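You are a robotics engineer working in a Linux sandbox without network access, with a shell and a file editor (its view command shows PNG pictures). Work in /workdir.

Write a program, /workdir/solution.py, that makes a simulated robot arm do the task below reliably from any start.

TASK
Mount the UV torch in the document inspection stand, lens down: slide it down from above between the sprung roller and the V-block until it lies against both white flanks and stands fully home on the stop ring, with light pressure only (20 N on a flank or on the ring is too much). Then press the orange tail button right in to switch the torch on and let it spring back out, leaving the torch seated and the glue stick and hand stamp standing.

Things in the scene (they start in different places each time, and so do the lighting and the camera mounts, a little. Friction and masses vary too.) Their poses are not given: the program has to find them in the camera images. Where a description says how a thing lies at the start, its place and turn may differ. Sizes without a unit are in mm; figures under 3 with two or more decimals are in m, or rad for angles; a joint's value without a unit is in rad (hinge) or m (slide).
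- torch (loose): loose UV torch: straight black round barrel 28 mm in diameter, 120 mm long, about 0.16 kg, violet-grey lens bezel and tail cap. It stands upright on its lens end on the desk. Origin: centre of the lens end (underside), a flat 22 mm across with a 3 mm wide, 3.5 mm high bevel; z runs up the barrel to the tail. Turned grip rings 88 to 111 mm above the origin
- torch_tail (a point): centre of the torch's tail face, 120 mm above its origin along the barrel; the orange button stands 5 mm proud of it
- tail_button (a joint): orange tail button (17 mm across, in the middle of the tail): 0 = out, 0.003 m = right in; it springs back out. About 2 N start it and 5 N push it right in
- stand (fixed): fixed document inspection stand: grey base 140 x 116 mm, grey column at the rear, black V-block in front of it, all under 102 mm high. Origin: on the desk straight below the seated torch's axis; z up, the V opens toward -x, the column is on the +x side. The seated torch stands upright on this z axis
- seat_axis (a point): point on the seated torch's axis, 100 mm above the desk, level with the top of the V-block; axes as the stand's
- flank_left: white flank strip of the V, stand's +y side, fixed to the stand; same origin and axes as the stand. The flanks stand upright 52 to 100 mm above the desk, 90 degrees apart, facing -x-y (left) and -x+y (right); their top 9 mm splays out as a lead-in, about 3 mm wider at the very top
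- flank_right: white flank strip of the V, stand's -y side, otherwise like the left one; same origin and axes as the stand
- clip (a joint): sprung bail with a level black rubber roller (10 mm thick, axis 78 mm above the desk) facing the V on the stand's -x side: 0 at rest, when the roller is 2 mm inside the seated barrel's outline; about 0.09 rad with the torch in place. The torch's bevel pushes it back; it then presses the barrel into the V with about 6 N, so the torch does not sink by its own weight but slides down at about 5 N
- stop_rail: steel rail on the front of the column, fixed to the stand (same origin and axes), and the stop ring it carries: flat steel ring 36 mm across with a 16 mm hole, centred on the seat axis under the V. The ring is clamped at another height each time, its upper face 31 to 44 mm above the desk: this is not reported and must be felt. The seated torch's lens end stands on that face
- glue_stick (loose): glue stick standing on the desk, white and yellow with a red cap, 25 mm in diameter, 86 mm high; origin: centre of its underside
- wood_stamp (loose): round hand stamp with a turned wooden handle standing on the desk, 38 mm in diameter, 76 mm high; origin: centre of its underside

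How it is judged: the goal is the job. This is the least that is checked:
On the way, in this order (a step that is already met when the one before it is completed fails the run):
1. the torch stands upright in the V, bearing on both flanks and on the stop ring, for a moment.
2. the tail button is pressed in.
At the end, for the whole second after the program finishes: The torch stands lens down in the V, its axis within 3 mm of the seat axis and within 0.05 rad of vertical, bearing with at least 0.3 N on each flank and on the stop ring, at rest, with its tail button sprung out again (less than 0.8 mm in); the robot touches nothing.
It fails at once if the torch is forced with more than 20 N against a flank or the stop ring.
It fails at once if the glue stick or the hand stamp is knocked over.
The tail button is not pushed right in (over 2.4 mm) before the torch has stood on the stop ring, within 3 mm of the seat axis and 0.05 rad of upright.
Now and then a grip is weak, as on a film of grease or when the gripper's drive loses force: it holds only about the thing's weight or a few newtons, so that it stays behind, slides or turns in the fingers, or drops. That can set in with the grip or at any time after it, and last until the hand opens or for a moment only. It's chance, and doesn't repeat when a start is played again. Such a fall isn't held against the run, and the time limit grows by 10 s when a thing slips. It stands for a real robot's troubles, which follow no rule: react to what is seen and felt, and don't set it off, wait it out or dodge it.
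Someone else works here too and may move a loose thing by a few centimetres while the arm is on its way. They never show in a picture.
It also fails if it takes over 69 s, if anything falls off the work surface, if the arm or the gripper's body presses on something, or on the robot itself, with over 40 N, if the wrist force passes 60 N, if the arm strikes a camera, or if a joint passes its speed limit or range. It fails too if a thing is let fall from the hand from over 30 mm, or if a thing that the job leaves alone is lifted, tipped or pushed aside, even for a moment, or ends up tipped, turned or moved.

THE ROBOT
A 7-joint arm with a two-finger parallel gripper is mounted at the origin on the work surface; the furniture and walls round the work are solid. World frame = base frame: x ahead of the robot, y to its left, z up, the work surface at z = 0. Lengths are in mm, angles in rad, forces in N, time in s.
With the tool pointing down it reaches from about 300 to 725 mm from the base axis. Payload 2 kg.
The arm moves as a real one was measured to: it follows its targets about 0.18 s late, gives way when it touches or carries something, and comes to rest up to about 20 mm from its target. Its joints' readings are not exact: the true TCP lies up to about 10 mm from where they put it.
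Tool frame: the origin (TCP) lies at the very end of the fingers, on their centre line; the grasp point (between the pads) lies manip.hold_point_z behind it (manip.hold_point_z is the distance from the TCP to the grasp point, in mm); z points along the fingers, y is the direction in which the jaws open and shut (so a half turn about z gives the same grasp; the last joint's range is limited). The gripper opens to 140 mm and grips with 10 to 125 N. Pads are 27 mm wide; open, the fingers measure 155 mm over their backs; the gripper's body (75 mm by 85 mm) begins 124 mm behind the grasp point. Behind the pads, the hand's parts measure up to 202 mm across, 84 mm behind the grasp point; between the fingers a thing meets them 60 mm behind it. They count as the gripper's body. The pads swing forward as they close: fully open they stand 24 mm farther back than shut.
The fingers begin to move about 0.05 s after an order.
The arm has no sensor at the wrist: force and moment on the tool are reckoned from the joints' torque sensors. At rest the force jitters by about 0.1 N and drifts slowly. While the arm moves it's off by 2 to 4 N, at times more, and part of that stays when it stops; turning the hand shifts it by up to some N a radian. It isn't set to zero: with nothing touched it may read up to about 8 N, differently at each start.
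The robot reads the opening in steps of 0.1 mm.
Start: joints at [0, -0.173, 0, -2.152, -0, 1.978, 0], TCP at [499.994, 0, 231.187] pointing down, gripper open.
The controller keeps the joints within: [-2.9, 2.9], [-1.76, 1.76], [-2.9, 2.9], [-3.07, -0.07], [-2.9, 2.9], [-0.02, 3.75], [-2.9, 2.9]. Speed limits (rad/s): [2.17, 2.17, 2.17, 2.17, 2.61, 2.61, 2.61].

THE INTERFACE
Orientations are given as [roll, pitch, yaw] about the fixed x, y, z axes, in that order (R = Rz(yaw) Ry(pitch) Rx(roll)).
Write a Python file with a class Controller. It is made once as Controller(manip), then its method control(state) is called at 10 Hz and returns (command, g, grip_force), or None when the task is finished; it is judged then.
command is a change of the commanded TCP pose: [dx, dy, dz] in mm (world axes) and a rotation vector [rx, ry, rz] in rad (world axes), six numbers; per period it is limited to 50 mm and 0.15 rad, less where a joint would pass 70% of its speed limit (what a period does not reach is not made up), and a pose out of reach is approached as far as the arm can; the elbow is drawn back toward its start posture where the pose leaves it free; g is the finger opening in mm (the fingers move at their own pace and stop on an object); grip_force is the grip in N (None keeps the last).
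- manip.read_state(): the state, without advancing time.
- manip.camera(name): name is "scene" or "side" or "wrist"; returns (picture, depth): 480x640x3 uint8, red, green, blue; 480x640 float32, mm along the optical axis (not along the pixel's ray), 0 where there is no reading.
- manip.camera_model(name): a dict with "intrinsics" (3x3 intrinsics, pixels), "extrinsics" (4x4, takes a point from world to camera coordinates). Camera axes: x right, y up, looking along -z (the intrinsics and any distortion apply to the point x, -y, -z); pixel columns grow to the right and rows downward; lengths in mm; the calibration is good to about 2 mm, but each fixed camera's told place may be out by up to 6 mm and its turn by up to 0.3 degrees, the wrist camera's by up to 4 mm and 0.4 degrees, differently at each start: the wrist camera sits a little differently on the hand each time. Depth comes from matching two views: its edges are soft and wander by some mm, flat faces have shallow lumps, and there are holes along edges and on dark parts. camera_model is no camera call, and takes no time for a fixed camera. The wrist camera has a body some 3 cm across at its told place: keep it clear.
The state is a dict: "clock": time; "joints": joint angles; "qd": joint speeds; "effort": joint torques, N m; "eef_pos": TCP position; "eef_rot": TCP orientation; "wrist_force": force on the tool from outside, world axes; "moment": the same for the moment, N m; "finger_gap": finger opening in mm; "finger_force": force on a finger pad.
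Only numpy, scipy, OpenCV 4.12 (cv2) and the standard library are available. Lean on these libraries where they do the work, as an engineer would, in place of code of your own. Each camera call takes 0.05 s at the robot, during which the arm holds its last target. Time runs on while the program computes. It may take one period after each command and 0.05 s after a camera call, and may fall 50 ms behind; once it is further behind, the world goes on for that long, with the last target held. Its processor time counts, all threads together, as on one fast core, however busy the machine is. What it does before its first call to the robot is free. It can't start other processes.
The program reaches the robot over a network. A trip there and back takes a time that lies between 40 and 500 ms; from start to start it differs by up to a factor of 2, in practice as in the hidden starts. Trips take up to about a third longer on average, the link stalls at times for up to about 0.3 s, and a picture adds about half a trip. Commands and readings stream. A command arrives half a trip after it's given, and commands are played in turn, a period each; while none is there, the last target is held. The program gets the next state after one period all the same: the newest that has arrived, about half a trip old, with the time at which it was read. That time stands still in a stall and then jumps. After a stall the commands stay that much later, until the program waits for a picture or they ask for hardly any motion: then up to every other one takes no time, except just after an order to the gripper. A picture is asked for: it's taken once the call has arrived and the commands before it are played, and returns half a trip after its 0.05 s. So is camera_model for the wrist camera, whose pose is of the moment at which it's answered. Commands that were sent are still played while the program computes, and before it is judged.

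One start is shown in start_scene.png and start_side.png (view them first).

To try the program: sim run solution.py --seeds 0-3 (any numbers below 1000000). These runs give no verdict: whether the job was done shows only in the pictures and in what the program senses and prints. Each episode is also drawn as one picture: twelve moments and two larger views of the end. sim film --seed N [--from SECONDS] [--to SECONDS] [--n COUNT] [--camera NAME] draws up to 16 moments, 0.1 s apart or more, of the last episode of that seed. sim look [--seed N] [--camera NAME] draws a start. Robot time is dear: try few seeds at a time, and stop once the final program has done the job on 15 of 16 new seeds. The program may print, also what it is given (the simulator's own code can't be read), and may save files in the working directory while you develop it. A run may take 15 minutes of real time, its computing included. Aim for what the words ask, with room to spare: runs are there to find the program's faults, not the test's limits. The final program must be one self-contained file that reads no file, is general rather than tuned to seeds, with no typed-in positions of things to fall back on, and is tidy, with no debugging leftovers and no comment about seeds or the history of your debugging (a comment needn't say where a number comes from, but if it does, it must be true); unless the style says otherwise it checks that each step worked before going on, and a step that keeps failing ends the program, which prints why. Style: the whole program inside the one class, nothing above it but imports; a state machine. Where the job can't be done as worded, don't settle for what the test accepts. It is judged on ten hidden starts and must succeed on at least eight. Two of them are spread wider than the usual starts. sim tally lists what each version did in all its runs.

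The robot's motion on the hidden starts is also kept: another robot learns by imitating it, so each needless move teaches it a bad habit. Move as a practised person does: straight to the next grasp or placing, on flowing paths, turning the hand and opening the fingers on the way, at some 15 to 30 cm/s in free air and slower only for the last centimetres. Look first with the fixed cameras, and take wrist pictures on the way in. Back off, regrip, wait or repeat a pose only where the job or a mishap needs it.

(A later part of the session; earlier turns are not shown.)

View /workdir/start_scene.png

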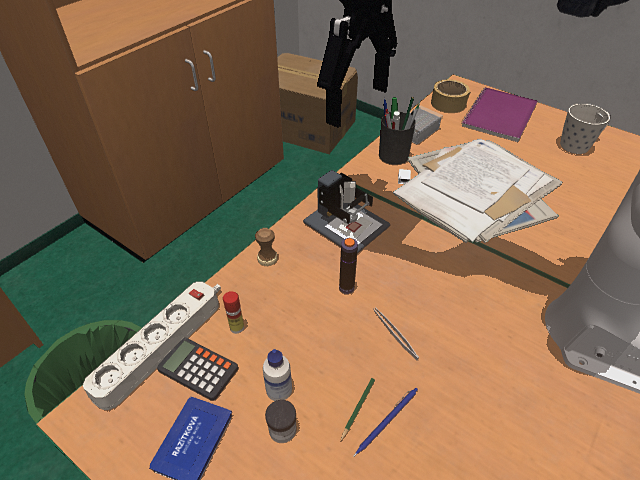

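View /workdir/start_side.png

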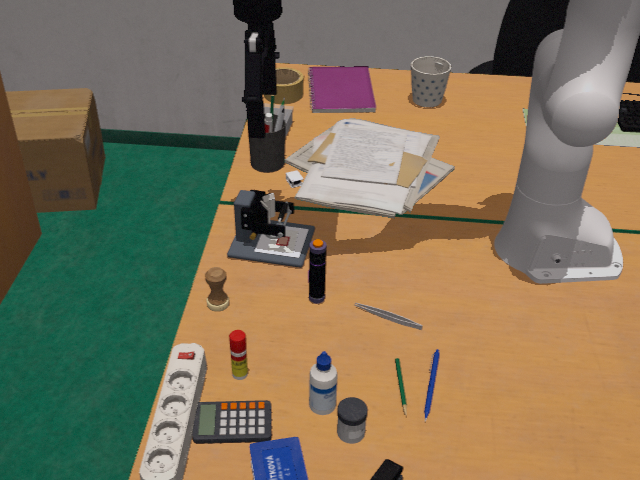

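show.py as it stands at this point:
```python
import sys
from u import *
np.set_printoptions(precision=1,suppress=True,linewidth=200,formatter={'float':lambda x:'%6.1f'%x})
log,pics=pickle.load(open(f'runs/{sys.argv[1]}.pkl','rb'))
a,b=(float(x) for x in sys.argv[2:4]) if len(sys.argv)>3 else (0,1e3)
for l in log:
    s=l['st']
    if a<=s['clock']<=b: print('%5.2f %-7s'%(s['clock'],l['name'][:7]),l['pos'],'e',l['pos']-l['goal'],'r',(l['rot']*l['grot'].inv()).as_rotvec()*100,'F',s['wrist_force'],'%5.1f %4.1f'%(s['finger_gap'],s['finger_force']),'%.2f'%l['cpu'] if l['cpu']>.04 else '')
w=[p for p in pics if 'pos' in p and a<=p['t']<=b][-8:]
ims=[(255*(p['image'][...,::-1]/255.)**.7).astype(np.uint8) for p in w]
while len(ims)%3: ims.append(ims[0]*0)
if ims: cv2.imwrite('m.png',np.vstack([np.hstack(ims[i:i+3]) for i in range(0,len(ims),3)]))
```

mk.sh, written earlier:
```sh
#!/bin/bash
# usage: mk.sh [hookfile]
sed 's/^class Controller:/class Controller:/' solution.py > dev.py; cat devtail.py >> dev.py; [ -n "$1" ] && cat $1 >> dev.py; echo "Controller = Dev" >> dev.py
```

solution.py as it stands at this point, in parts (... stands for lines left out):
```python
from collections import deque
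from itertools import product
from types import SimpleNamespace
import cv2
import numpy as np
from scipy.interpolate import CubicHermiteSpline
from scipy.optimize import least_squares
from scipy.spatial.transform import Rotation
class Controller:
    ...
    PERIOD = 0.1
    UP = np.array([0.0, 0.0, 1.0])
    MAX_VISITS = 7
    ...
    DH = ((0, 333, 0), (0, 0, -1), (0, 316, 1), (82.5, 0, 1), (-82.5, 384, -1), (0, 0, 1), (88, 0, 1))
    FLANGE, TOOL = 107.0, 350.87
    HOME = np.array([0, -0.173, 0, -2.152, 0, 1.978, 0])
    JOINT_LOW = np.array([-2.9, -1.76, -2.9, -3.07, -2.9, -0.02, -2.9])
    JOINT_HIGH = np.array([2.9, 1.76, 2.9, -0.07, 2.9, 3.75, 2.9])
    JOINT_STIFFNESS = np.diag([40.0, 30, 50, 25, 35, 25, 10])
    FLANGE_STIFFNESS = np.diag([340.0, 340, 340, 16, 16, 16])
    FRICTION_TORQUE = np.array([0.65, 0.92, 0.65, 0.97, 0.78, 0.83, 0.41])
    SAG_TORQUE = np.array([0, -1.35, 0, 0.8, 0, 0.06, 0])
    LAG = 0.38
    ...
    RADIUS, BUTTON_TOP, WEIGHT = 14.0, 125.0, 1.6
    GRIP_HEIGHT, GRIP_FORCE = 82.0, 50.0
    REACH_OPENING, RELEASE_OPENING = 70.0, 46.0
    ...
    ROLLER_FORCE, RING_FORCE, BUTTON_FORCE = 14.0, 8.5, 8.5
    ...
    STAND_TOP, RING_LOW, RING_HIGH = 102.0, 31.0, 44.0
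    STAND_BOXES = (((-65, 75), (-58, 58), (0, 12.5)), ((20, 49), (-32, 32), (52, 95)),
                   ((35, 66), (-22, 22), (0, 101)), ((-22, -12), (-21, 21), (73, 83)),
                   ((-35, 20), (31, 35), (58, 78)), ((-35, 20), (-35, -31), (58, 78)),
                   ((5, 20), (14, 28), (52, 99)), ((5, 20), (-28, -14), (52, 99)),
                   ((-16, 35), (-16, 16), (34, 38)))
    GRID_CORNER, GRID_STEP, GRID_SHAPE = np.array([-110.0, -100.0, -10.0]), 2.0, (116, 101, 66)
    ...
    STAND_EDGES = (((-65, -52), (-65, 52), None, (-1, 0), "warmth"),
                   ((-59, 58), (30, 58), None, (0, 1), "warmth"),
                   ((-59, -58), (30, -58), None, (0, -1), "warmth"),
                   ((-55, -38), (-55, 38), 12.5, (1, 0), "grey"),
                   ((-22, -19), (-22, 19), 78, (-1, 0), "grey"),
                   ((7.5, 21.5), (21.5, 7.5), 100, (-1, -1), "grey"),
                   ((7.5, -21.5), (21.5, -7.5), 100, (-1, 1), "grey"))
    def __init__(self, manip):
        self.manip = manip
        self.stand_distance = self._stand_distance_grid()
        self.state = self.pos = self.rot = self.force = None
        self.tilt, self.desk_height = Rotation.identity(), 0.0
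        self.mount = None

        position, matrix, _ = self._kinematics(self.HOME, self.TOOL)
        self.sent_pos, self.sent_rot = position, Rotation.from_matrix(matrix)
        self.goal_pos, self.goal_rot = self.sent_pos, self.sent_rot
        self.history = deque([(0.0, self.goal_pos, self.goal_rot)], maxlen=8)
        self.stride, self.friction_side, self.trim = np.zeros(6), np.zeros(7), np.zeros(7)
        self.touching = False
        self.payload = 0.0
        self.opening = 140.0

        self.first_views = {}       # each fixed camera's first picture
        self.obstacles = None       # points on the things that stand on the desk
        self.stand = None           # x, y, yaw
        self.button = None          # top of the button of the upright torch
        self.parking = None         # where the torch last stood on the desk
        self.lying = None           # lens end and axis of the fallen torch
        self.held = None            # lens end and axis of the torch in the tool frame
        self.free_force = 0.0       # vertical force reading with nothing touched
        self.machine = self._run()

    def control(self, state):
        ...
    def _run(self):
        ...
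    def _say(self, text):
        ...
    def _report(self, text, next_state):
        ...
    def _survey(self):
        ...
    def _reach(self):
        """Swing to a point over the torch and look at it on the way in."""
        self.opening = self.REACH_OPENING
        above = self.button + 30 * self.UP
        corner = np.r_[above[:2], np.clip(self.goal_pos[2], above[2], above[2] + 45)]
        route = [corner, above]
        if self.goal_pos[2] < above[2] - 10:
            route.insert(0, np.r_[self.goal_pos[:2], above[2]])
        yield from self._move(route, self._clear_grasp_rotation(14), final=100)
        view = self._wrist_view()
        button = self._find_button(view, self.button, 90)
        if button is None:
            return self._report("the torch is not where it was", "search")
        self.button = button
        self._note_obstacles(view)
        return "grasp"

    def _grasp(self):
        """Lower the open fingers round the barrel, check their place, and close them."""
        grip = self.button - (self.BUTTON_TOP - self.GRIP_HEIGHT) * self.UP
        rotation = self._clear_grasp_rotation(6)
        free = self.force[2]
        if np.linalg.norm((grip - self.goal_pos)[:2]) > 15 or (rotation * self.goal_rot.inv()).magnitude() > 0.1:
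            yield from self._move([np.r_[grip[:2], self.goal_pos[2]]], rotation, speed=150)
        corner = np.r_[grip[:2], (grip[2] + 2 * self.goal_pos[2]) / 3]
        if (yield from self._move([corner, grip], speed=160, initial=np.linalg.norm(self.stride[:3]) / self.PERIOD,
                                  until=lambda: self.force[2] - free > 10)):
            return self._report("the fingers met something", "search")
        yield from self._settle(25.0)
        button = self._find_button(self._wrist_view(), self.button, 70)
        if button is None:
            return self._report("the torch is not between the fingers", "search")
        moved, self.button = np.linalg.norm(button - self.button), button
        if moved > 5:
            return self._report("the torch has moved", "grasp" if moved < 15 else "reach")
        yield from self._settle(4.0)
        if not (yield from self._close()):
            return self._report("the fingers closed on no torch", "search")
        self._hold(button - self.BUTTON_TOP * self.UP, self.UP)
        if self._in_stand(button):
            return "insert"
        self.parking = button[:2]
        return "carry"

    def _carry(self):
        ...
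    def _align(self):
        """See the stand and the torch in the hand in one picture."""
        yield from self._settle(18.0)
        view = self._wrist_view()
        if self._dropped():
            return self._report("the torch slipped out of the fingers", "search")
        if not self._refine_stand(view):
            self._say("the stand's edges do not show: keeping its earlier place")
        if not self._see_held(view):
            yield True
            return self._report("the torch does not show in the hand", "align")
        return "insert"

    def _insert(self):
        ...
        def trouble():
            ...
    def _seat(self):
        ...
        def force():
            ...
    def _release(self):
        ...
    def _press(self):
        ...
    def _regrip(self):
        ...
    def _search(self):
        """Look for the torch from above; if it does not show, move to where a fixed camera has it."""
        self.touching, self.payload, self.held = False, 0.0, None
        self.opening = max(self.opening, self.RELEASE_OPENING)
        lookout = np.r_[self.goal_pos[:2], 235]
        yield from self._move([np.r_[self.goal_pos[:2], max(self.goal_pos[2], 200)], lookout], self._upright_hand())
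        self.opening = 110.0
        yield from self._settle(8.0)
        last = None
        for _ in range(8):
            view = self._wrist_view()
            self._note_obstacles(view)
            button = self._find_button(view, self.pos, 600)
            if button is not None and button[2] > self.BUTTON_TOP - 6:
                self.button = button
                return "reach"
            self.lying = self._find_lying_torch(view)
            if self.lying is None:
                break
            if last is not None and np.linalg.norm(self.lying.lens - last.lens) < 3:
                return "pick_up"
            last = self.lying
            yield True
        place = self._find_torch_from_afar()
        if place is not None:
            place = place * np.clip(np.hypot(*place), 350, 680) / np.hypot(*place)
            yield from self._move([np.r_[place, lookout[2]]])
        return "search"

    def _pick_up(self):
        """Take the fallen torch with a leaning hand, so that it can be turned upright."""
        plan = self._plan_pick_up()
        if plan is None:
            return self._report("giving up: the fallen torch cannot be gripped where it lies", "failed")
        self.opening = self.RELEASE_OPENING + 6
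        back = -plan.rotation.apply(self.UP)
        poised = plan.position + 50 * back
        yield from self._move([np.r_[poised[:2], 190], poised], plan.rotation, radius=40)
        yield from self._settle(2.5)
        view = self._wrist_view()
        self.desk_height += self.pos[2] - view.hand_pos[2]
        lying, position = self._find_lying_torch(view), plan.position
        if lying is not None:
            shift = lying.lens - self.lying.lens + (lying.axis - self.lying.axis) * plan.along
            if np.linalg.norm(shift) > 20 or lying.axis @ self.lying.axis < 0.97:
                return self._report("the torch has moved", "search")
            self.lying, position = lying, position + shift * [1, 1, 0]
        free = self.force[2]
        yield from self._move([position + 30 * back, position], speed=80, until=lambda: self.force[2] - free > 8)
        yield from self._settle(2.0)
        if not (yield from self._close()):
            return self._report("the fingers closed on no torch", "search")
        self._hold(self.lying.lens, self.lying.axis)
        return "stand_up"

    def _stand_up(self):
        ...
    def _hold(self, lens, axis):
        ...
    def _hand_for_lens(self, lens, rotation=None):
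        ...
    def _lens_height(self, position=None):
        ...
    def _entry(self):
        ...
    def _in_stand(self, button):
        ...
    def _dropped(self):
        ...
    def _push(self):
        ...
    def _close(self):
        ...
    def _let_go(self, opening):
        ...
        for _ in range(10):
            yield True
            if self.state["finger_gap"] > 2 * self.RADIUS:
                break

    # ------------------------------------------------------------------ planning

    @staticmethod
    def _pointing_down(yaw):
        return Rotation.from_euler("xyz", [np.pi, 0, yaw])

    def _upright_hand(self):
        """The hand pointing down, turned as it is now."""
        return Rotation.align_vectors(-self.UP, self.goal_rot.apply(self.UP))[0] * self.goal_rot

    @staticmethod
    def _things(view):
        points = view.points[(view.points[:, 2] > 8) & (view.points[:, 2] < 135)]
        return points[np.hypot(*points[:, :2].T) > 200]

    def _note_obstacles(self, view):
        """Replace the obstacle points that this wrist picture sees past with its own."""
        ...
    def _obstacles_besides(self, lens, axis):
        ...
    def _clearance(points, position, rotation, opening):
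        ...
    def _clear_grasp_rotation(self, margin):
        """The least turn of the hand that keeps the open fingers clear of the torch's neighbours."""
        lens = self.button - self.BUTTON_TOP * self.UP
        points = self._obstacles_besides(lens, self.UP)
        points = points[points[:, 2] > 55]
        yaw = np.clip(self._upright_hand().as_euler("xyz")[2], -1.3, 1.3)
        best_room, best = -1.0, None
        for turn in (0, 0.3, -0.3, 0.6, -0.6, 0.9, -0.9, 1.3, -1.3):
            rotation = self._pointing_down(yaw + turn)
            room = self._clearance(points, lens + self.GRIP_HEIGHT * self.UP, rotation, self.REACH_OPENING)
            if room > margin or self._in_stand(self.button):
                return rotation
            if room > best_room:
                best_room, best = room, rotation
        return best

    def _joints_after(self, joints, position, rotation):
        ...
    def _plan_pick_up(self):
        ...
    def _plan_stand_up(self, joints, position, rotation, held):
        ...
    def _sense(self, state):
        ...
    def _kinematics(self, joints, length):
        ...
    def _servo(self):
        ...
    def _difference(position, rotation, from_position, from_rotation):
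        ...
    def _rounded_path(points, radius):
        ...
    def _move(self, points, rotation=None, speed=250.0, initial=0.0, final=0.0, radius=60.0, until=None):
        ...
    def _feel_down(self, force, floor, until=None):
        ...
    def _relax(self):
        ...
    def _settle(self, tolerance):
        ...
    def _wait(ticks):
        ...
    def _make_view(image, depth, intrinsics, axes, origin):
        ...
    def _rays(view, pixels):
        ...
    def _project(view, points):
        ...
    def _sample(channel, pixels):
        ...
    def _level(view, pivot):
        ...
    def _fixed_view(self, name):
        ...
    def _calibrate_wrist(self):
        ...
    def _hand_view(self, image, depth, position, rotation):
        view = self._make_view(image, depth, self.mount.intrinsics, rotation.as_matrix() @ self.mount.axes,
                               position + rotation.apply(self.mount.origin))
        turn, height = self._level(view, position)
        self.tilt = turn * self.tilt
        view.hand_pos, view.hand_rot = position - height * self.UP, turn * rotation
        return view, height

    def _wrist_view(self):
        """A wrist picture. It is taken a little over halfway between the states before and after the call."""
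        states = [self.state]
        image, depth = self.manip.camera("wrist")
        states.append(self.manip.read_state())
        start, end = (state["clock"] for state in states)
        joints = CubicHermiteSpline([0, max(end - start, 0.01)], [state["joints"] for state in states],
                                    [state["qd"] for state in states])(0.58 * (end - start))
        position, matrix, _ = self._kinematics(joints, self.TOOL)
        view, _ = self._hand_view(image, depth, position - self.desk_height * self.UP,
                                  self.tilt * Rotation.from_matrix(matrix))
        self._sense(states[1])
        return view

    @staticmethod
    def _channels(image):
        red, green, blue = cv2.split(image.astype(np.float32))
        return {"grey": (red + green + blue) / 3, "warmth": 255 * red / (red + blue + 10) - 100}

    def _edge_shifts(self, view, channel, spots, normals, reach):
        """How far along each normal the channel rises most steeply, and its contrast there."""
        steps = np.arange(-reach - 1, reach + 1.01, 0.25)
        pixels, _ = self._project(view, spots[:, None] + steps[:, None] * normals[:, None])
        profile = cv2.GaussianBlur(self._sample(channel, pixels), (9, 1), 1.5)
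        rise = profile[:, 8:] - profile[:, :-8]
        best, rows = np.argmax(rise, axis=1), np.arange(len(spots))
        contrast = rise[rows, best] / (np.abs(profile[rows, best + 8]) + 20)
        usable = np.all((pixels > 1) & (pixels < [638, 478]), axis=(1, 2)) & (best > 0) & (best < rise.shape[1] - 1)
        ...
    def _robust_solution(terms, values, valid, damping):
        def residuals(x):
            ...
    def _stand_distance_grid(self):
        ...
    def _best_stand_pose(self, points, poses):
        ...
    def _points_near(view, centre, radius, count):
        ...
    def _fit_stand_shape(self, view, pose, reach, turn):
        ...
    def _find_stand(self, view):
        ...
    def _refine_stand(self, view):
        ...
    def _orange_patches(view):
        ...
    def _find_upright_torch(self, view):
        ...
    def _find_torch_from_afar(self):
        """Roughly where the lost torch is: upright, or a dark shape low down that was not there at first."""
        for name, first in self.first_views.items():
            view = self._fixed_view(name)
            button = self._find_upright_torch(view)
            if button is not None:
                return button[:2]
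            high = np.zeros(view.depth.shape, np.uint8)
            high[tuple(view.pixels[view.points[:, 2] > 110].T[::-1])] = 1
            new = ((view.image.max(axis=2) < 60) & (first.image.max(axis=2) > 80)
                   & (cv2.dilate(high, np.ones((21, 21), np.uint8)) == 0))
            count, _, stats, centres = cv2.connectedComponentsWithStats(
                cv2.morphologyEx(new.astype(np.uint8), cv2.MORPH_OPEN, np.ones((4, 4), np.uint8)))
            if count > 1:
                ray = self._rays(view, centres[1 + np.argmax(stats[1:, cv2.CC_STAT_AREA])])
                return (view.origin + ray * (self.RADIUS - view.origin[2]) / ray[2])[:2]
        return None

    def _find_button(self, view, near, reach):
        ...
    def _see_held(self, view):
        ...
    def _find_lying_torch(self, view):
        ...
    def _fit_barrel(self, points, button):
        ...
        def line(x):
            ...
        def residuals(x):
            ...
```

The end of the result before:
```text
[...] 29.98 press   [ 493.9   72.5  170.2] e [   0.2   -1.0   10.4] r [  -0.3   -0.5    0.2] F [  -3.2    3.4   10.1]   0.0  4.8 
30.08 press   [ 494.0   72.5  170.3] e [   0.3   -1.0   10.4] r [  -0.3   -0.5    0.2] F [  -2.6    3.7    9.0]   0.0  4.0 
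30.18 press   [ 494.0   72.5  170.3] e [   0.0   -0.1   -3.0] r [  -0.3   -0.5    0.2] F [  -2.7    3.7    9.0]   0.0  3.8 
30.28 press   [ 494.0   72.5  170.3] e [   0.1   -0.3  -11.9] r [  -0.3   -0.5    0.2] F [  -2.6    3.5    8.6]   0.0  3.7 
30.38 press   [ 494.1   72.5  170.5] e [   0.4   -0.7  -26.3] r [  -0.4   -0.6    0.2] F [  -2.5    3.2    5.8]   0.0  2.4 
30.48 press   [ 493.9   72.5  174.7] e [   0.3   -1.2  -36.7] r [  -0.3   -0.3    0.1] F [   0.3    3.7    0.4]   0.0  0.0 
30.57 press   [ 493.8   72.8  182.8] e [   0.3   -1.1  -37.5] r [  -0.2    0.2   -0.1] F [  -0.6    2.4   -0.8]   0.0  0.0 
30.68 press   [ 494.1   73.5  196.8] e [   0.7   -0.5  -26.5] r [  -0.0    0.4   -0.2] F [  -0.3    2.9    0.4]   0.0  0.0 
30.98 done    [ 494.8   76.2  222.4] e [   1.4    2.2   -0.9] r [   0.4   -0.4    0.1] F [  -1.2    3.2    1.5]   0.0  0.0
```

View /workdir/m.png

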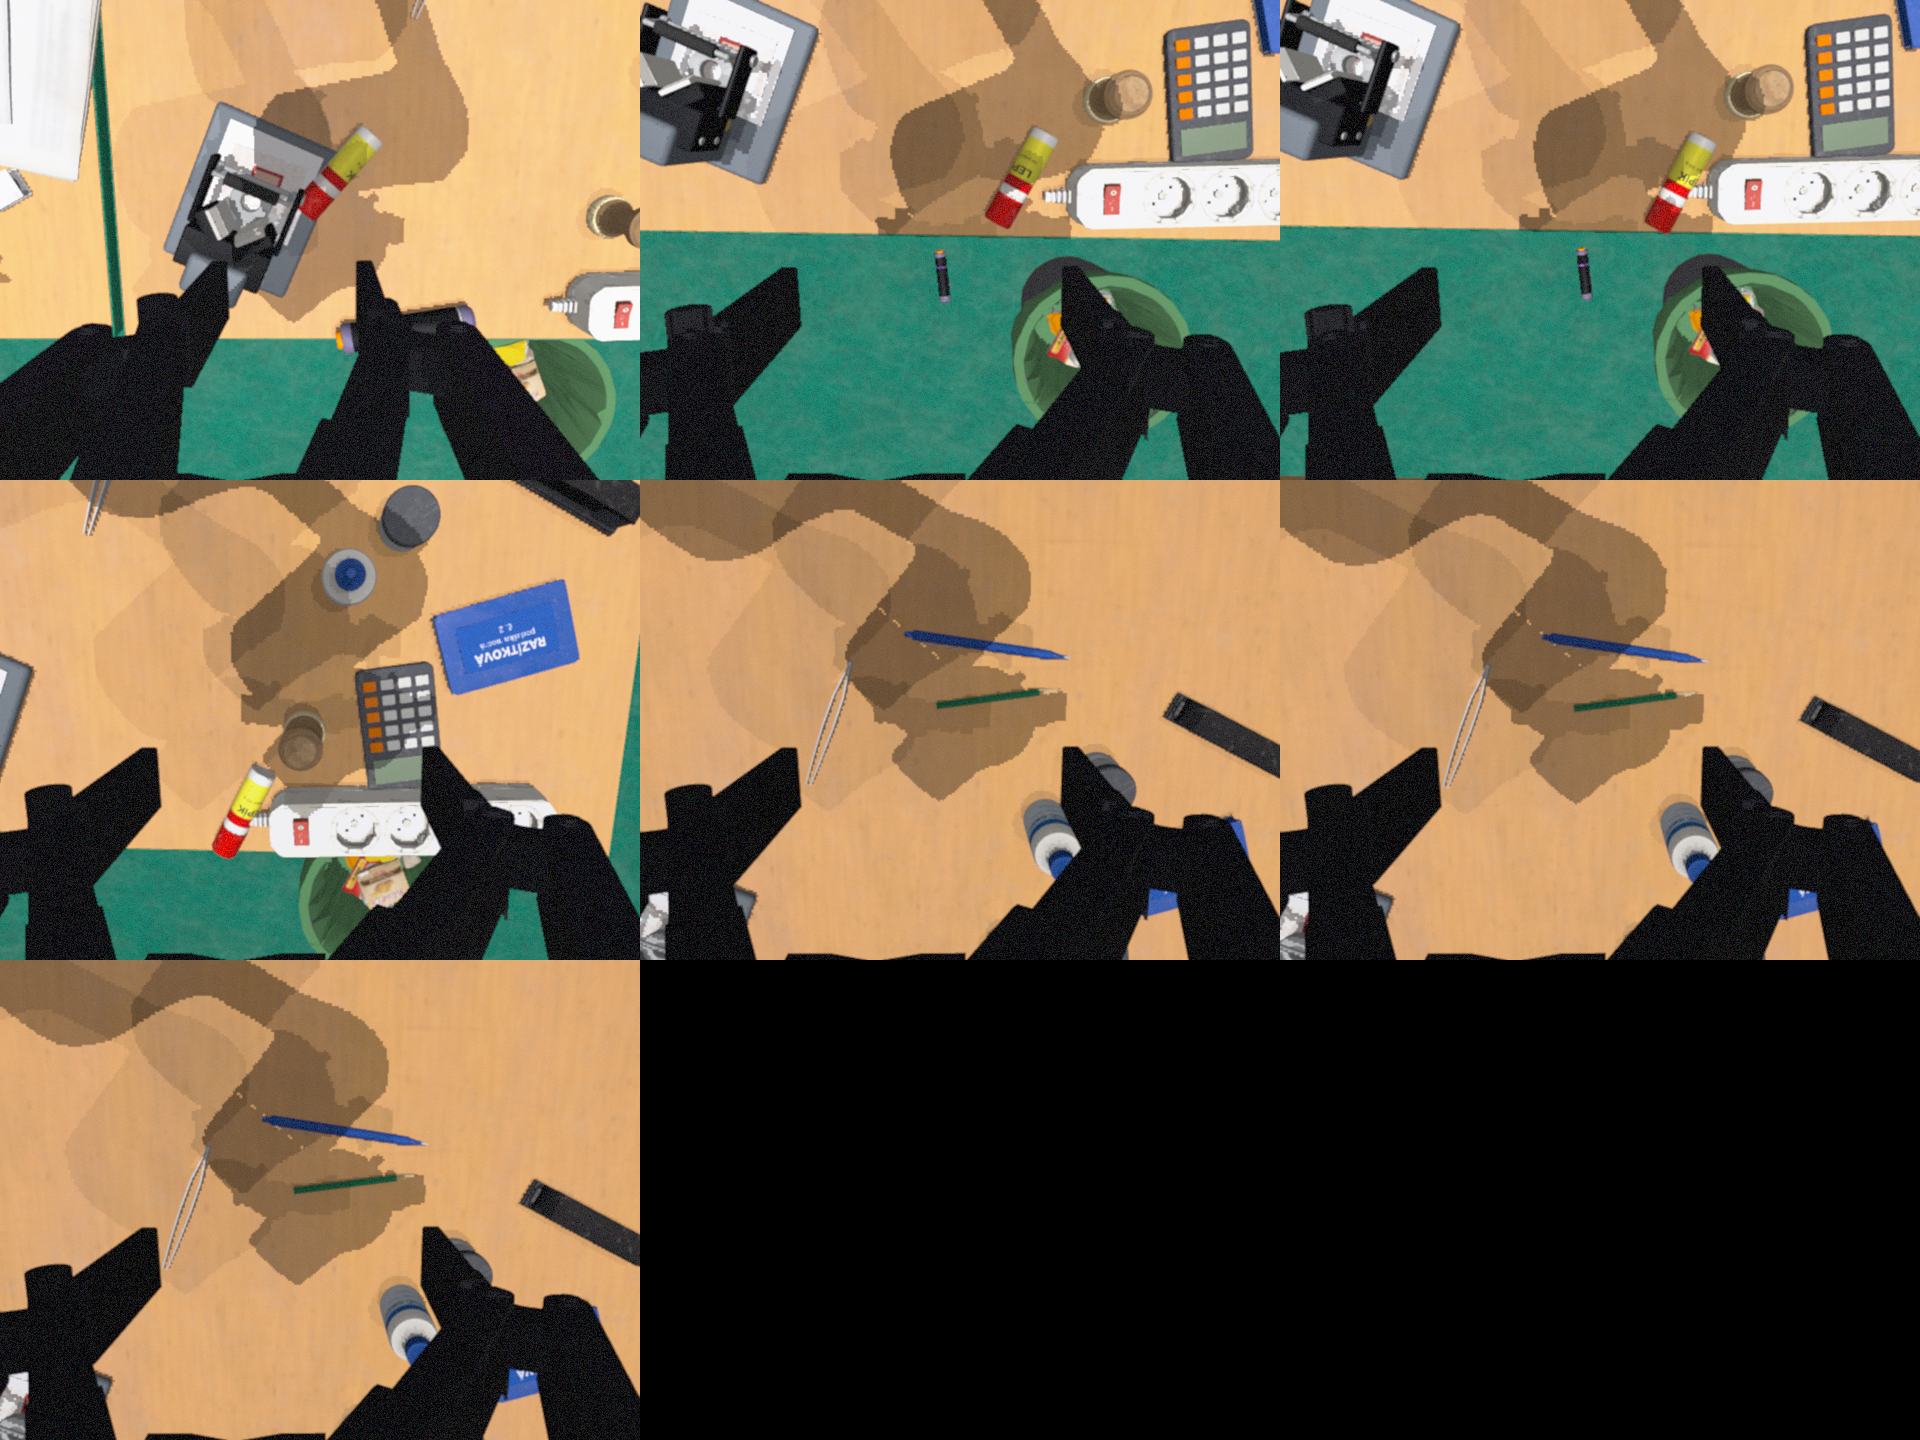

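```bash
cd /workdir; python3 - <<'E'
s=open('solution.py').read()
def rep(a,b):
    global s
    assert s.count(a)==1,(a,s.count(a)); s=s.replace(a,b)
a=s.index('    def _wrist_view(self)');b=s.index('    @staticmethod\n    def _channels')
s=s[:a]+'''    def _wrist_view(self):
        """A wrist picture, taken a little over halfway between the states before and after the call.

        If the desk shows at another height than expected, a fast hand puts that down to the
        picture's timing and a slow one to the arm's readings.
        """
        states = [self.state]
        image, depth = self.manip.camera("wrist")
        states.append(self.manip.read_state())
        span = max(states[1]["clock"] - states[0]["clock"], 0.01)
        joints = CubicHermiteSpline([0, span], [state["joints"] for state in states], [state["qd"] for state in states])
        position, matrix, jacobian = self._kinematics(joints(0.58 * span), self.TOOL)
        velocity = jacobian[:3] @ joints(0.58 * span, 1)
        view, height = self._hand_view(image, depth, position - self.desk_height * self.UP,
                                       self.tilt * Rotation.from_matrix(matrix))
        delay = -height * velocity[2] / (velocity[2] ** 2 + 30 ** 2)
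        self.desk_height += height + velocity[2] * delay
        shift = velocity * delay * [1, 1, 0]
        view.origin, view.points, view.hand_pos = view.origin + shift, view.points + shift, view.hand_pos + shift
        self._sense(states[1])
        return view

'''+s[b:]
rep("        self.desk_height += self.pos[2] - view.hand_pos[2]\n","")
rep("""        view = self._wrist_view()
        lying, position = self._find_lying_torch(view), plan.position""","""        lying, position = self._find_lying_torch(self._wrist_view()), plan.position""")
rep("""        moved, self.button = np.linalg.norm(button - self.button), button
        if moved > 5:
            return self._report("the torch has moved", "grasp" if moved < 15 else "reach")
        yield from self._settle(4.0)
""","""        shift, self.button = button - self.button, button
        if np.linalg.norm(shift) > 15:
            return self._report("the torch has moved", "reach")
        if np.linalg.norm(shift) > 2.5:
            yield from self._move([grip + shift], speed=80)
        yield from self._settle(3.5)
""")
rep("""        self.opening = 110.0
        yield from self._settle(8.0)
""","""        self.opening = 140.0
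        yield from self._wait(4)
""")
rep("""            high = np.zeros(view.depth.shape, np.uint8)
            high[tuple(view.pixels[view.points[:, 2] > 110].T[::-1])] = 1
            new = ((view.image.max(axis=2) < 60) & (first.image.max(axis=2) > 80)
                   & (cv2.dilate(high, np.ones((21, 21), np.uint8)) == 0))
""","""            away = np.zeros(view.depth.shape, np.uint8)
            away[tuple(view.pixels[(view.points[:, 2] > 110) | (view.points[:, 2] < -60)].T[::-1])] = 1
            new = ((view.image.max(axis=2) < 60) & (first.image.max(axis=2) > 100)
                   & (cv2.dilate(away, np.ones((15, 15), np.uint8)) == 0))
""")
rep("            if count > 1:\n","            if count > 1 and stats[1:, cv2.CC_STAT_AREA].max() > 120:\n")
rep("""        for turn in (0, 0.3, -0.3, 0.6, -0.6, 0.9, -0.9, 1.3, -1.3):
            rotation = self._pointing_down(yaw + turn)""","""        for turn in (0, 0.3, -0.3, 0.6, -0.6, 0.9, -0.9, 1.3, -1.3):
            rotation = self._pointing_down(np.clip(yaw + turn, -1.5, 1.5))""")
open('solution.py','w').write(s)
E
cat > h_weak.py <<'E'
def hook(s,out):
    if s.t0 is None and s.name=='insert' and s.pos[2]<172: s.t0=1
    if s.t0==1:
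        if out[1]>30: s.t0=2
        else: return out[0],27.95,10
    return out
Dev.hook=hook
E
./mk.sh h_weak.py; sim run dev.py --seeds 8-9; python3 show.py 11 5 16
```

```text
seed 8: ran (16.27 s, 0.09 s of it while the program computed)
  peaks (forces smoothed over 0.04 s; joint_speed as a share of its limit): {'wrist_N': 10.79, 'joint_speed': 0.25}; upsets: ['torch was moved 16 mm at 2.1 s']
  printed:
      0.0 s  survey
      0.6 s  reach
      2.5 s  grasp
      4.3 s  carry
      6.0 s  align
      6.2 s  insert
      8.1 s  the torch slid in the fingers
      8.1 s  regrip
      8.7 s  grasp
      9.4 s  insert
      9.9 s  seat
     10.9 s  the ring is 42.7 mm above the desk
     10.9 s  release
     12.5 s  press
     14.9 s  the button took 10.4 N and is out again
     14.9 s  done
    saved 11
seed 9: ran (21.78 s, 0.07 s of it while the program computed)
  peaks (forces smoothed over 0.04 s; joint_speed as a share of its limit): {'wrist_N': 10.55, 'joint_speed': 0.22}; upsets: ['torch was moved 22 mm at 2.3 s']
  printed:
      0.0 s  survey
      0.5 s  reach
      2.5 s  grasp
      4.1 s  carry
      6.6 s  align
      7.0 s  insert
      8.7 s  the torch slid in the fingers
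      8.7 s  regrip
      9.3 s  grasp
     10.1 s  insert
     10.8 s  the torch slid in the fingers
     10.8 s  regrip
     11.4 s  grasp
     12.3 s  insert
     13.1 s  the torch slid in the fingers
     13.1 s  regrip
     13.8 s  grasp
     14.6 s  insert
     15.3 s  seat
     16.8 s  the ring is 39.3 mm above the desk
     16.8 s  release
     18.0 s  press
     20.4 s  the button took 10.1 N and is out again
     20.4 s  done
    saved 12
seed 8 drawn, picture: /workdir/pics/film_18_8.png
seed 9 drawn, picture: /workdir/pics/film_18_9.png
2 run
 5.01 carry   [ 408.9  217.5  137.3] e [   1.2    5.8  -69.8] r [  -0.7    0.8   -0.2] F [  -0.4    0.3   -0.4]  26.0 48.9 
 5.12 carry   [ 410.0  217.9  163.5] e [  -0.5   15.0  -52.9] r [  -0.6    0.3   -0.4] F [   0.4    0.1    0.5]  26.0 48.9 
 5.22 carry   [ 410.2  217.6  183.5] e [  -4.3   27.4  -38.5] r [  -0.3   -0.3   -0.4] F [   0.1    0.9    1.8]  26.0 48.9 
 5.32 carry   [ 410.1  213.9  198.7] e [  -9.5   39.9  -25.0] r [  -0.1   -0.4   -0.4] F [  -0.3   -0.9    0.0]  26.0 48.9 
 5.42 carry   [ 411.4  206.5  210.6] e [ -14.8   53.4  -13.1] r [   0.2   -0.3   -0.4] F [  -0.2    0.5    1.9]  26.0 48.9 
 5.52 carry   [ 414.2  196.8  218.8] e [ -19.6   67.7   -4.9] r [   0.8   -0.2   -0.3] F [  -0.5    1.8    0.2]  26.0 48.9 
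 5.62 carry   [ 418.8  182.3  223.0] e [ -21.3   73.2    0.1] r [   0.7   -0.4   -0.1] F [  -0.9    1.0    0.1]  26.0 48.9 
 5.71 carry   [ 424.4  164.4  224.2] e [ -20.1   69.3    3.6] r [   0.2   -0.6    0.2] F [  -1.0    0.9   -0.4]  26.0 48.9 
 5.83 carry   [ 432.6  137.3  224.5] e [ -14.1   49.5    8.1] r [  -0.1   -0.6    0.2] F [   0.1    0.5    0.3]  26.0 48.9 
 5.91 carry   [ 438.1  118.4  224.5] e [  -8.9   31.6   10.8] r [  -0.0   -0.5    0.1] F [   0.8   -0.7    1.1]  26.0 48.9 
 6.25 insert  [ 444.8   88.3  216.0] e [  -2.1    1.5    5.0] r [   1.5   -0.4   -0.2] F [   0.7   -0.9    0.0]  26.0 48.9 
 6.34 insert  [ 444.8   88.4  214.0] e [  -1.6    1.5    9.3] r [   1.4   -0.3   -0.2] F [   0.1    1.0    0.8]  26.0 48.9 
 6.45 insert  [ 445.0   88.4  212.9] e [  -0.9    1.6   14.8] r [   1.4   -0.4   -0.2] F [   0.6    0.5    0.4]  26.0 48.9 
 6.55 insert  [ 445.2   87.8  212.4] e [  -0.3    1.0   20.9] r [   1.1   -0.6   -0.1] F [   0.3   -0.3    0.9]  26.0 48.9 
 6.64 insert  [ 446.0   86.8  210.4] e [   0.7   -0.1   25.4] r [   0.8   -0.9    0.1] F [  -0.2   -0.5    1.3]  26.0 48.9 
 6.75 insert  [ 446.2   86.5  203.9] e [   1.1   -0.3   25.4] r [   0.5   -1.1    0.3] F [   0.7   -0.1    0.7]  26.0 48.9 
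 6.85 insert  [ 445.5   86.7  197.0] e [   0.5   -0.1   24.6] r [   0.3   -0.8    0.4] F [   0.6   -0.1   -0.1]  26.0 48.9 
 6.95 insert  [ 445.3   87.0  190.4] e [   0.3    0.1   22.3] r [   0.1   -0.6    0.5] F [   1.0    0.7    0.1]  26.0 48.9 
 7.06 insert  [ 445.3   87.1  183.3] e [   0.3    0.3   19.4] r [  -0.1   -0.5    0.6] F [  -0.3    1.3    0.1]  26.0 48.9 
 7.16 insert  [ 445.3   87.0  177.0] e [   0.3    0.2   17.4] r [  -0.2   -0.4    0.6] F [  -0.3   -0.2    0.7]  26.0 48.9 
 7.23 insert  [ 445.2   86.8  172.8] e [   0.2    0.0   17.4] r [  -0.3   -0.3    0.6] F [   0.1   -0.5    0.1]  26.0 48.9 
 7.35 insert  [ 444.5   86.8  168.0] e [  -0.5   -0.0   16.9] r [  -0.4   -0.1    0.7] F [  -0.8   -0.6    1.3]  26.0 48.9 
 7.44 insert  [ 444.4   86.8  164.1] e [  -0.6   -0.1   17.2] r [  -0.4   -0.1    0.7] F [  -0.8   -0.3    2.0]  26.0 48.9 
 7.55 insert  [ 445.0   87.1  160.6] e [  -0.0    0.3   18.0] r [  -0.4   -0.3    0.7] F [  -1.1    1.0    5.8]  27.7  8.1 
 7.63 insert  [ 446.4   87.7  159.8] e [   1.4    0.9   21.5] r [  -0.4   -0.8    0.8] F [  -0.5    1.9    6.3]  28.0  1.4 
 7.75 insert  [ 448.4   87.9  158.1] e [   3.4    1.1   23.7] r [  -0.3   -1.5    0.8] F [  -0.6    1.7    7.0]  28.0  1.8 
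 8.07 regrip  [ 452.2   87.9  149.6] e [   0.0    0.0    0.0] r [  -0.3   -2.5    0.6] F [  -0.7    0.2    7.0]  28.0  2.5 
 8.18 regrip  [ 450.0   87.8  144.2] e [  -2.3   -0.2   -5.4] r [  -0.5   -1.9    0.7] F [   0.1    1.0    3.2]  28.0  4.2 
 8.28 regrip  [ 448.7   87.8  139.7] e [  -3.6   -0.1   -9.9] r [  -0.6   -1.4    0.8] F [  -0.2    2.6    0.9]  28.0  4.7 
 8.38 regrip  [ 447.8   88.4  139.7] e [  -4.4    0.5   -9.9] r [  -0.4   -0.7    0.4] F [  -0.5    0.4   -1.3]  28.0  1.2 
 8.68 grasp   [ 453.2   88.7  151.9] e [   3.3    0.6    2.9] r [   0.3   -0.4    0.0] F [   0.4    0.0    2.5]  46.0  0.0 
 8.78 grasp   [ 453.8   88.4  152.6] e [   8.8    0.1    6.5] r [   0.4   -0.4   -0.0] F [  -0.1    0.4    2.3]  46.0  0.0 
 8.88 grasp   [ 453.7   88.3  152.2] e [   9.5   -0.0    8.3] r [   0.4   -0.3   -0.0] F [  -0.1    1.2    1.8]  46.0  0.0 
 9.16 grasp   [ 445.6   89.5  145.6] e [   1.3    1.2    1.6] r [   0.1    0.5    0.6] F [   1.2    0.0    1.4]  46.0  0.0 
 9.26 grasp   [ 445.4   90.0  144.7] e [   1.2    1.7    0.7] r [   0.1    0.3    0.7] F [   0.5   -0.3    1.9]  46.0  0.0 
 9.34 grasp   [ 445.8   89.9  144.8] e [   1.6    1.6    0.8] r [   0.1    0.2    0.6] F [   0.2   -0.0    2.2]  40.1  0.0 
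 9.45 insert  [ 445.9   88.8  144.6] e [   1.7    0.5    5.4] r [  -0.1    0.2    0.6] F [  -0.5    2.3    1.1]  25.9 51.5 
 9.55 insert  [ 445.7   89.1  144.6] e [   1.5    0.7    9.8] r [  -0.1    0.2    0.6] F [  -0.5    1.4    1.4]  25.9 51.5 
 9.90 seat    [ 445.5   89.0  138.0] e [   1.3    0.7    5.5] r [  -0.1   -0.5    0.6] F [   0.6    1.7    2.9]  25.9 51.6 
10.01 seat    [ 445.6   89.1  135.9] e [   1.4    0.8    5.8] r [  -0.1   -0.4    0.6] F [  -0.1    1.8    2.6]  25.9 51.6 
10.10 seat    [ 445.6   89.1  135.3] e [   1.4    0.8    7.7] r [  -0.1   -0.3    0.6] F [  -0.9    1.8    3.1]  25.9 51.6 
10.21 seat    [ 445.6   89.1  135.3] e [   1.4    0.8   10.0] r [  -0.1   -0.3    0.6] F [  -1.1    1.8    3.1]  25.9 51.6 
10.30 seat    [ 445.7   89.1  134.8] e [   1.5    0.7   12.0] r [  -0.1   -0.4    0.6] F [  -0.9    1.5    3.5]  25.9 51.7 
10.40 seat    [ 445.6   89.1  132.8] e [   1.4    0.8   12.4] r [  -0.1   -0.4    0.7] F [  -0.8    1.0    3.1]  25.9 51.6 
10.49 seat    [ 445.6   89.1  130.3] e [   1.4    0.8   12.3] r [  -0.1   -0.5    0.7] F [  -0.2    1.5    2.8]  25.9 51.6 
10.60 seat    [ 445.7   89.2  127.2] e [   1.5    0.9   11.5] r [  -0.2   -0.5    0.7] F [   0.2    1.8    3.7]  25.9 51.7 
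10.70 seat    [ 446.0   89.1  125.9] e [   1.8    0.8   10.1] r [  -0.2   -0.5    0.7] F [  -2.2    1.6   11.0]  25.9 52.3 
10.80 seat    [ 446.0   89.1  125.9] e [   1.8    0.8   10.1] r [  -0.2   -0.5    0.7] F [  -2.0    1.2   10.6]  25.9 52.2 
10.91 release [ 446.0   89.1  125.9] e [   0.0    0.0    0.0] r [  -0.2   -0.5    0.7] F [  -1.9    1.1   10.9]  25.9 52.2 
11.01 release [ 446.0   89.1  125.9] e [  -0.0    0.0   -0.0] r [  -0.2   -0.5    0.7] F [  -1.9    1.2   10.9]  25.9 52.3 
11.02 release [ 446.0   89.1  125.9] e [  -0.0    0.0    0.0] r [  -0.2   -0.5    0.7] F [  -1.9    1.3   11.0]  25.9 52.3 
11.02 release [ 446.0   89.1  125.9] e [  -0.0    0.0    0.0] r [  -0.2   -0.5    0.7] F [  -1.9    1.3   11.0]  25.9 52.3 
11.30 release [ 445.8   89.3  126.1] e [  -0.2    0.1    0.2] r [  -0.1   -0.4    0.5] F [   0.2    0.7    2.1]  25.9 51.5 
11.39 release [ 445.8   89.3  126.1] e [  -0.2    0.1    0.2] r [  -0.0   -0.4    0.4] F [   0.3    0.5    2.0]  25.9 51.5 
11.50 release [ 445.6   89.3  126.0] e [  -0.3    0.3   -2.7] r [   0.1   -0.2    0.2] F [   0.1    0.3    2.3]  37.8  0.0 
11.60 release [ 446.2   89.5  126.7] e [   0.6    1.0  -10.3] r [   0.2   -0.1   -0.0] F [   0.5   -0.3    2.2]  46.0  0.0 
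11.70 release [ 446.9   89.5  127.5] e [   1.9    1.6  -23.3] r [   0.3   -0.1   -0.2] F [   0.3   -0.4    2.2]  46.0  0.0 
11.80 release [ 447.3   89.2  127.8] e [   2.8    2.0  -36.8] r [   0.3   -0.1   -0.3] F [   0.2   -0.6    2.2]  46.0  0.0 
11.90 release [ 447.3   88.9  127.8] e [   3.2    2.1  -45.1] r [   0.3   -0.0   -0.4] F [  -0.1   -0.5    1.9]  46.0  0.0 
12.00 release [ 446.9   88.4  129.1] e [   2.9    1.8  -46.6] r [   0.3    0.3   -0.5] F [  -0.3   -0.6    1.1]  46.0  0.0 
12.49 press   [ 447.3   86.5  175.6] e [   3.3   -0.1   -0.1] r [   0.5   -0.7   -0.9] F [  -0.1   -0.2    2.4]  46.0  0.0 
12.59 press   [ 446.9   86.9  176.8] e [   2.8    0.3    1.1] r [   0.5   -0.8   -0.7] F [   0.3   -0.5    1.9]  46.0  0.0 
12.69 press   [ 446.7   87.0  176.8] e [   2.6    0.4    3.5] r [   0.4   -0.8   -0.7] F [   0.6   -0.4    1.6]  36.1  0.0 
12.78 press   [ 446.0   86.9  176.6] e [   1.9    0.3    5.7] r [   0.3   -0.6   -0.6] F [   1.0    0.0    1.6]  13.2  0.0 
12.89 press   [ 445.0   86.9  176.4] e [   1.0    0.3    7.9] r [   0.2   -0.3   -0.5] F [   0.0    0.1    1.6]   0.0  0.0 
12.99 press   [ 444.8   87.0  176.1] e [   0.7    0.4   10.0] r [   0.2   -0.3   -0.4] F [   0.8    0.3    2.0]   0.0  0.0 
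13.09 press   [ 444.1   86.8  173.9] e [   0.0    0.2   10.2] r [   0.1   -0.2   -0.4] F [  -0.3    0.2    1.2]   0.0  0.0 
13.19 press   [ 443.6   86.7  171.2] e [  -0.4    0.1    9.9] r [   0.1   -0.1   -0.4] F [   0.5    0.9    1.3]   0.0  0.0 
13.28 press   [ 443.7   86.7  168.8] e [  -0.4    0.1   10.0] r [   0.1   -0.1   -0.4] F [  -0.1    0.5    3.0]   0.0  1.3 
13.39 press   [ 443.7   86.8  168.0] e [  -0.3    0.1   11.6] r [   0.1   -0.1   -0.4] F [  -0.3   -0.4    4.8]   0.0  1.7 
13.50 press   [ 443.8   86.8  167.6] e [  -0.3    0.2   13.5] r [   0.1   -0.1   -0.4] F [  -0.5   -0.6    5.6]   0.0  1.9 
13.60 press   [ 443.8   86.8  166.6] e [  -0.3    0.2   14.6] r [   0.1   -0.2   -0.4] F [  -0.9   -0.2    6.9]   0.0  2.4 
13.70 press   [ 444.0   86.8  166.4] e [  -0.0    0.2   15.0] r [   0.1   -0.4   -0.4] F [  -2.5    0.3   10.1]   0.0  3.8 
13.78 press   [ 444.0   86.8  166.4] e [  -0.0    0.2   14.9] r [   0.1   -0.4   -0.4] F [  -2.7    0.5   11.2]   0.0  4.5 
13.89 press   [ 444.2   86.9  166.4] e [   0.2    0.2   14.3] r [   0.1   -0.4   -0.4] F [  -3.0    0.5   12.3]   0.0  5.2 
13.99 press   [ 444.3   86.9  166.4] e [  -0.0   -0.1   -3.1] r [   0.1   -0.4   -0.4] F [  -2.9    0.7   12.1]   0.0  5.1 
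14.09 press   [ 444.3   86.9  166.4] e [  -0.1   -0.3  -12.6] r [   0.1   -0.4   -0.4] F [  -3.0    0.8   12.1]   0.0  5.1 
14.19 press   [ 444.3   86.9  166.4] e [  -0.1   -0.6  -27.8] r [   0.1   -0.4   -0.4] F [  -2.9    0.6   12.0]   0.0  5.1 
14.29 press   [ 444.1   86.9  167.8] e [  -0.3   -0.9  -41.6] r [   0.1   -0.4   -0.3] F [  -0.2   -0.0    4.3]   0.0  1.9 
14.40 press   [ 443.9   86.9  176.2] e [  -0.6   -1.1  -42.6] r [  -0.1    0.1   -0.3] F [   1.0   -0.6   -0.1]   0.0  0.0 
14.49 press   [ 444.1   87.0  187.4] e [  -0.4   -1.0  -34.6] r [  -0.2    0.4   -0.1] F [   0.4    1.0    1.4]   0.0  0.0 
14.58 press   [ 444.9   87.5  200.9] e [   0.4   -0.5  -21.1] r [  -0.2    0.3    0.0] F [  -0.0    1.2    1.6]   0.0  0.0 
14.93 done    [ 446.2   89.4  220.7] e [   1.7    1.4   -1.2] r [   0.1   -0.5    0.2] F [  -0.3   -0.0    0.1]   0.0  0.0
```

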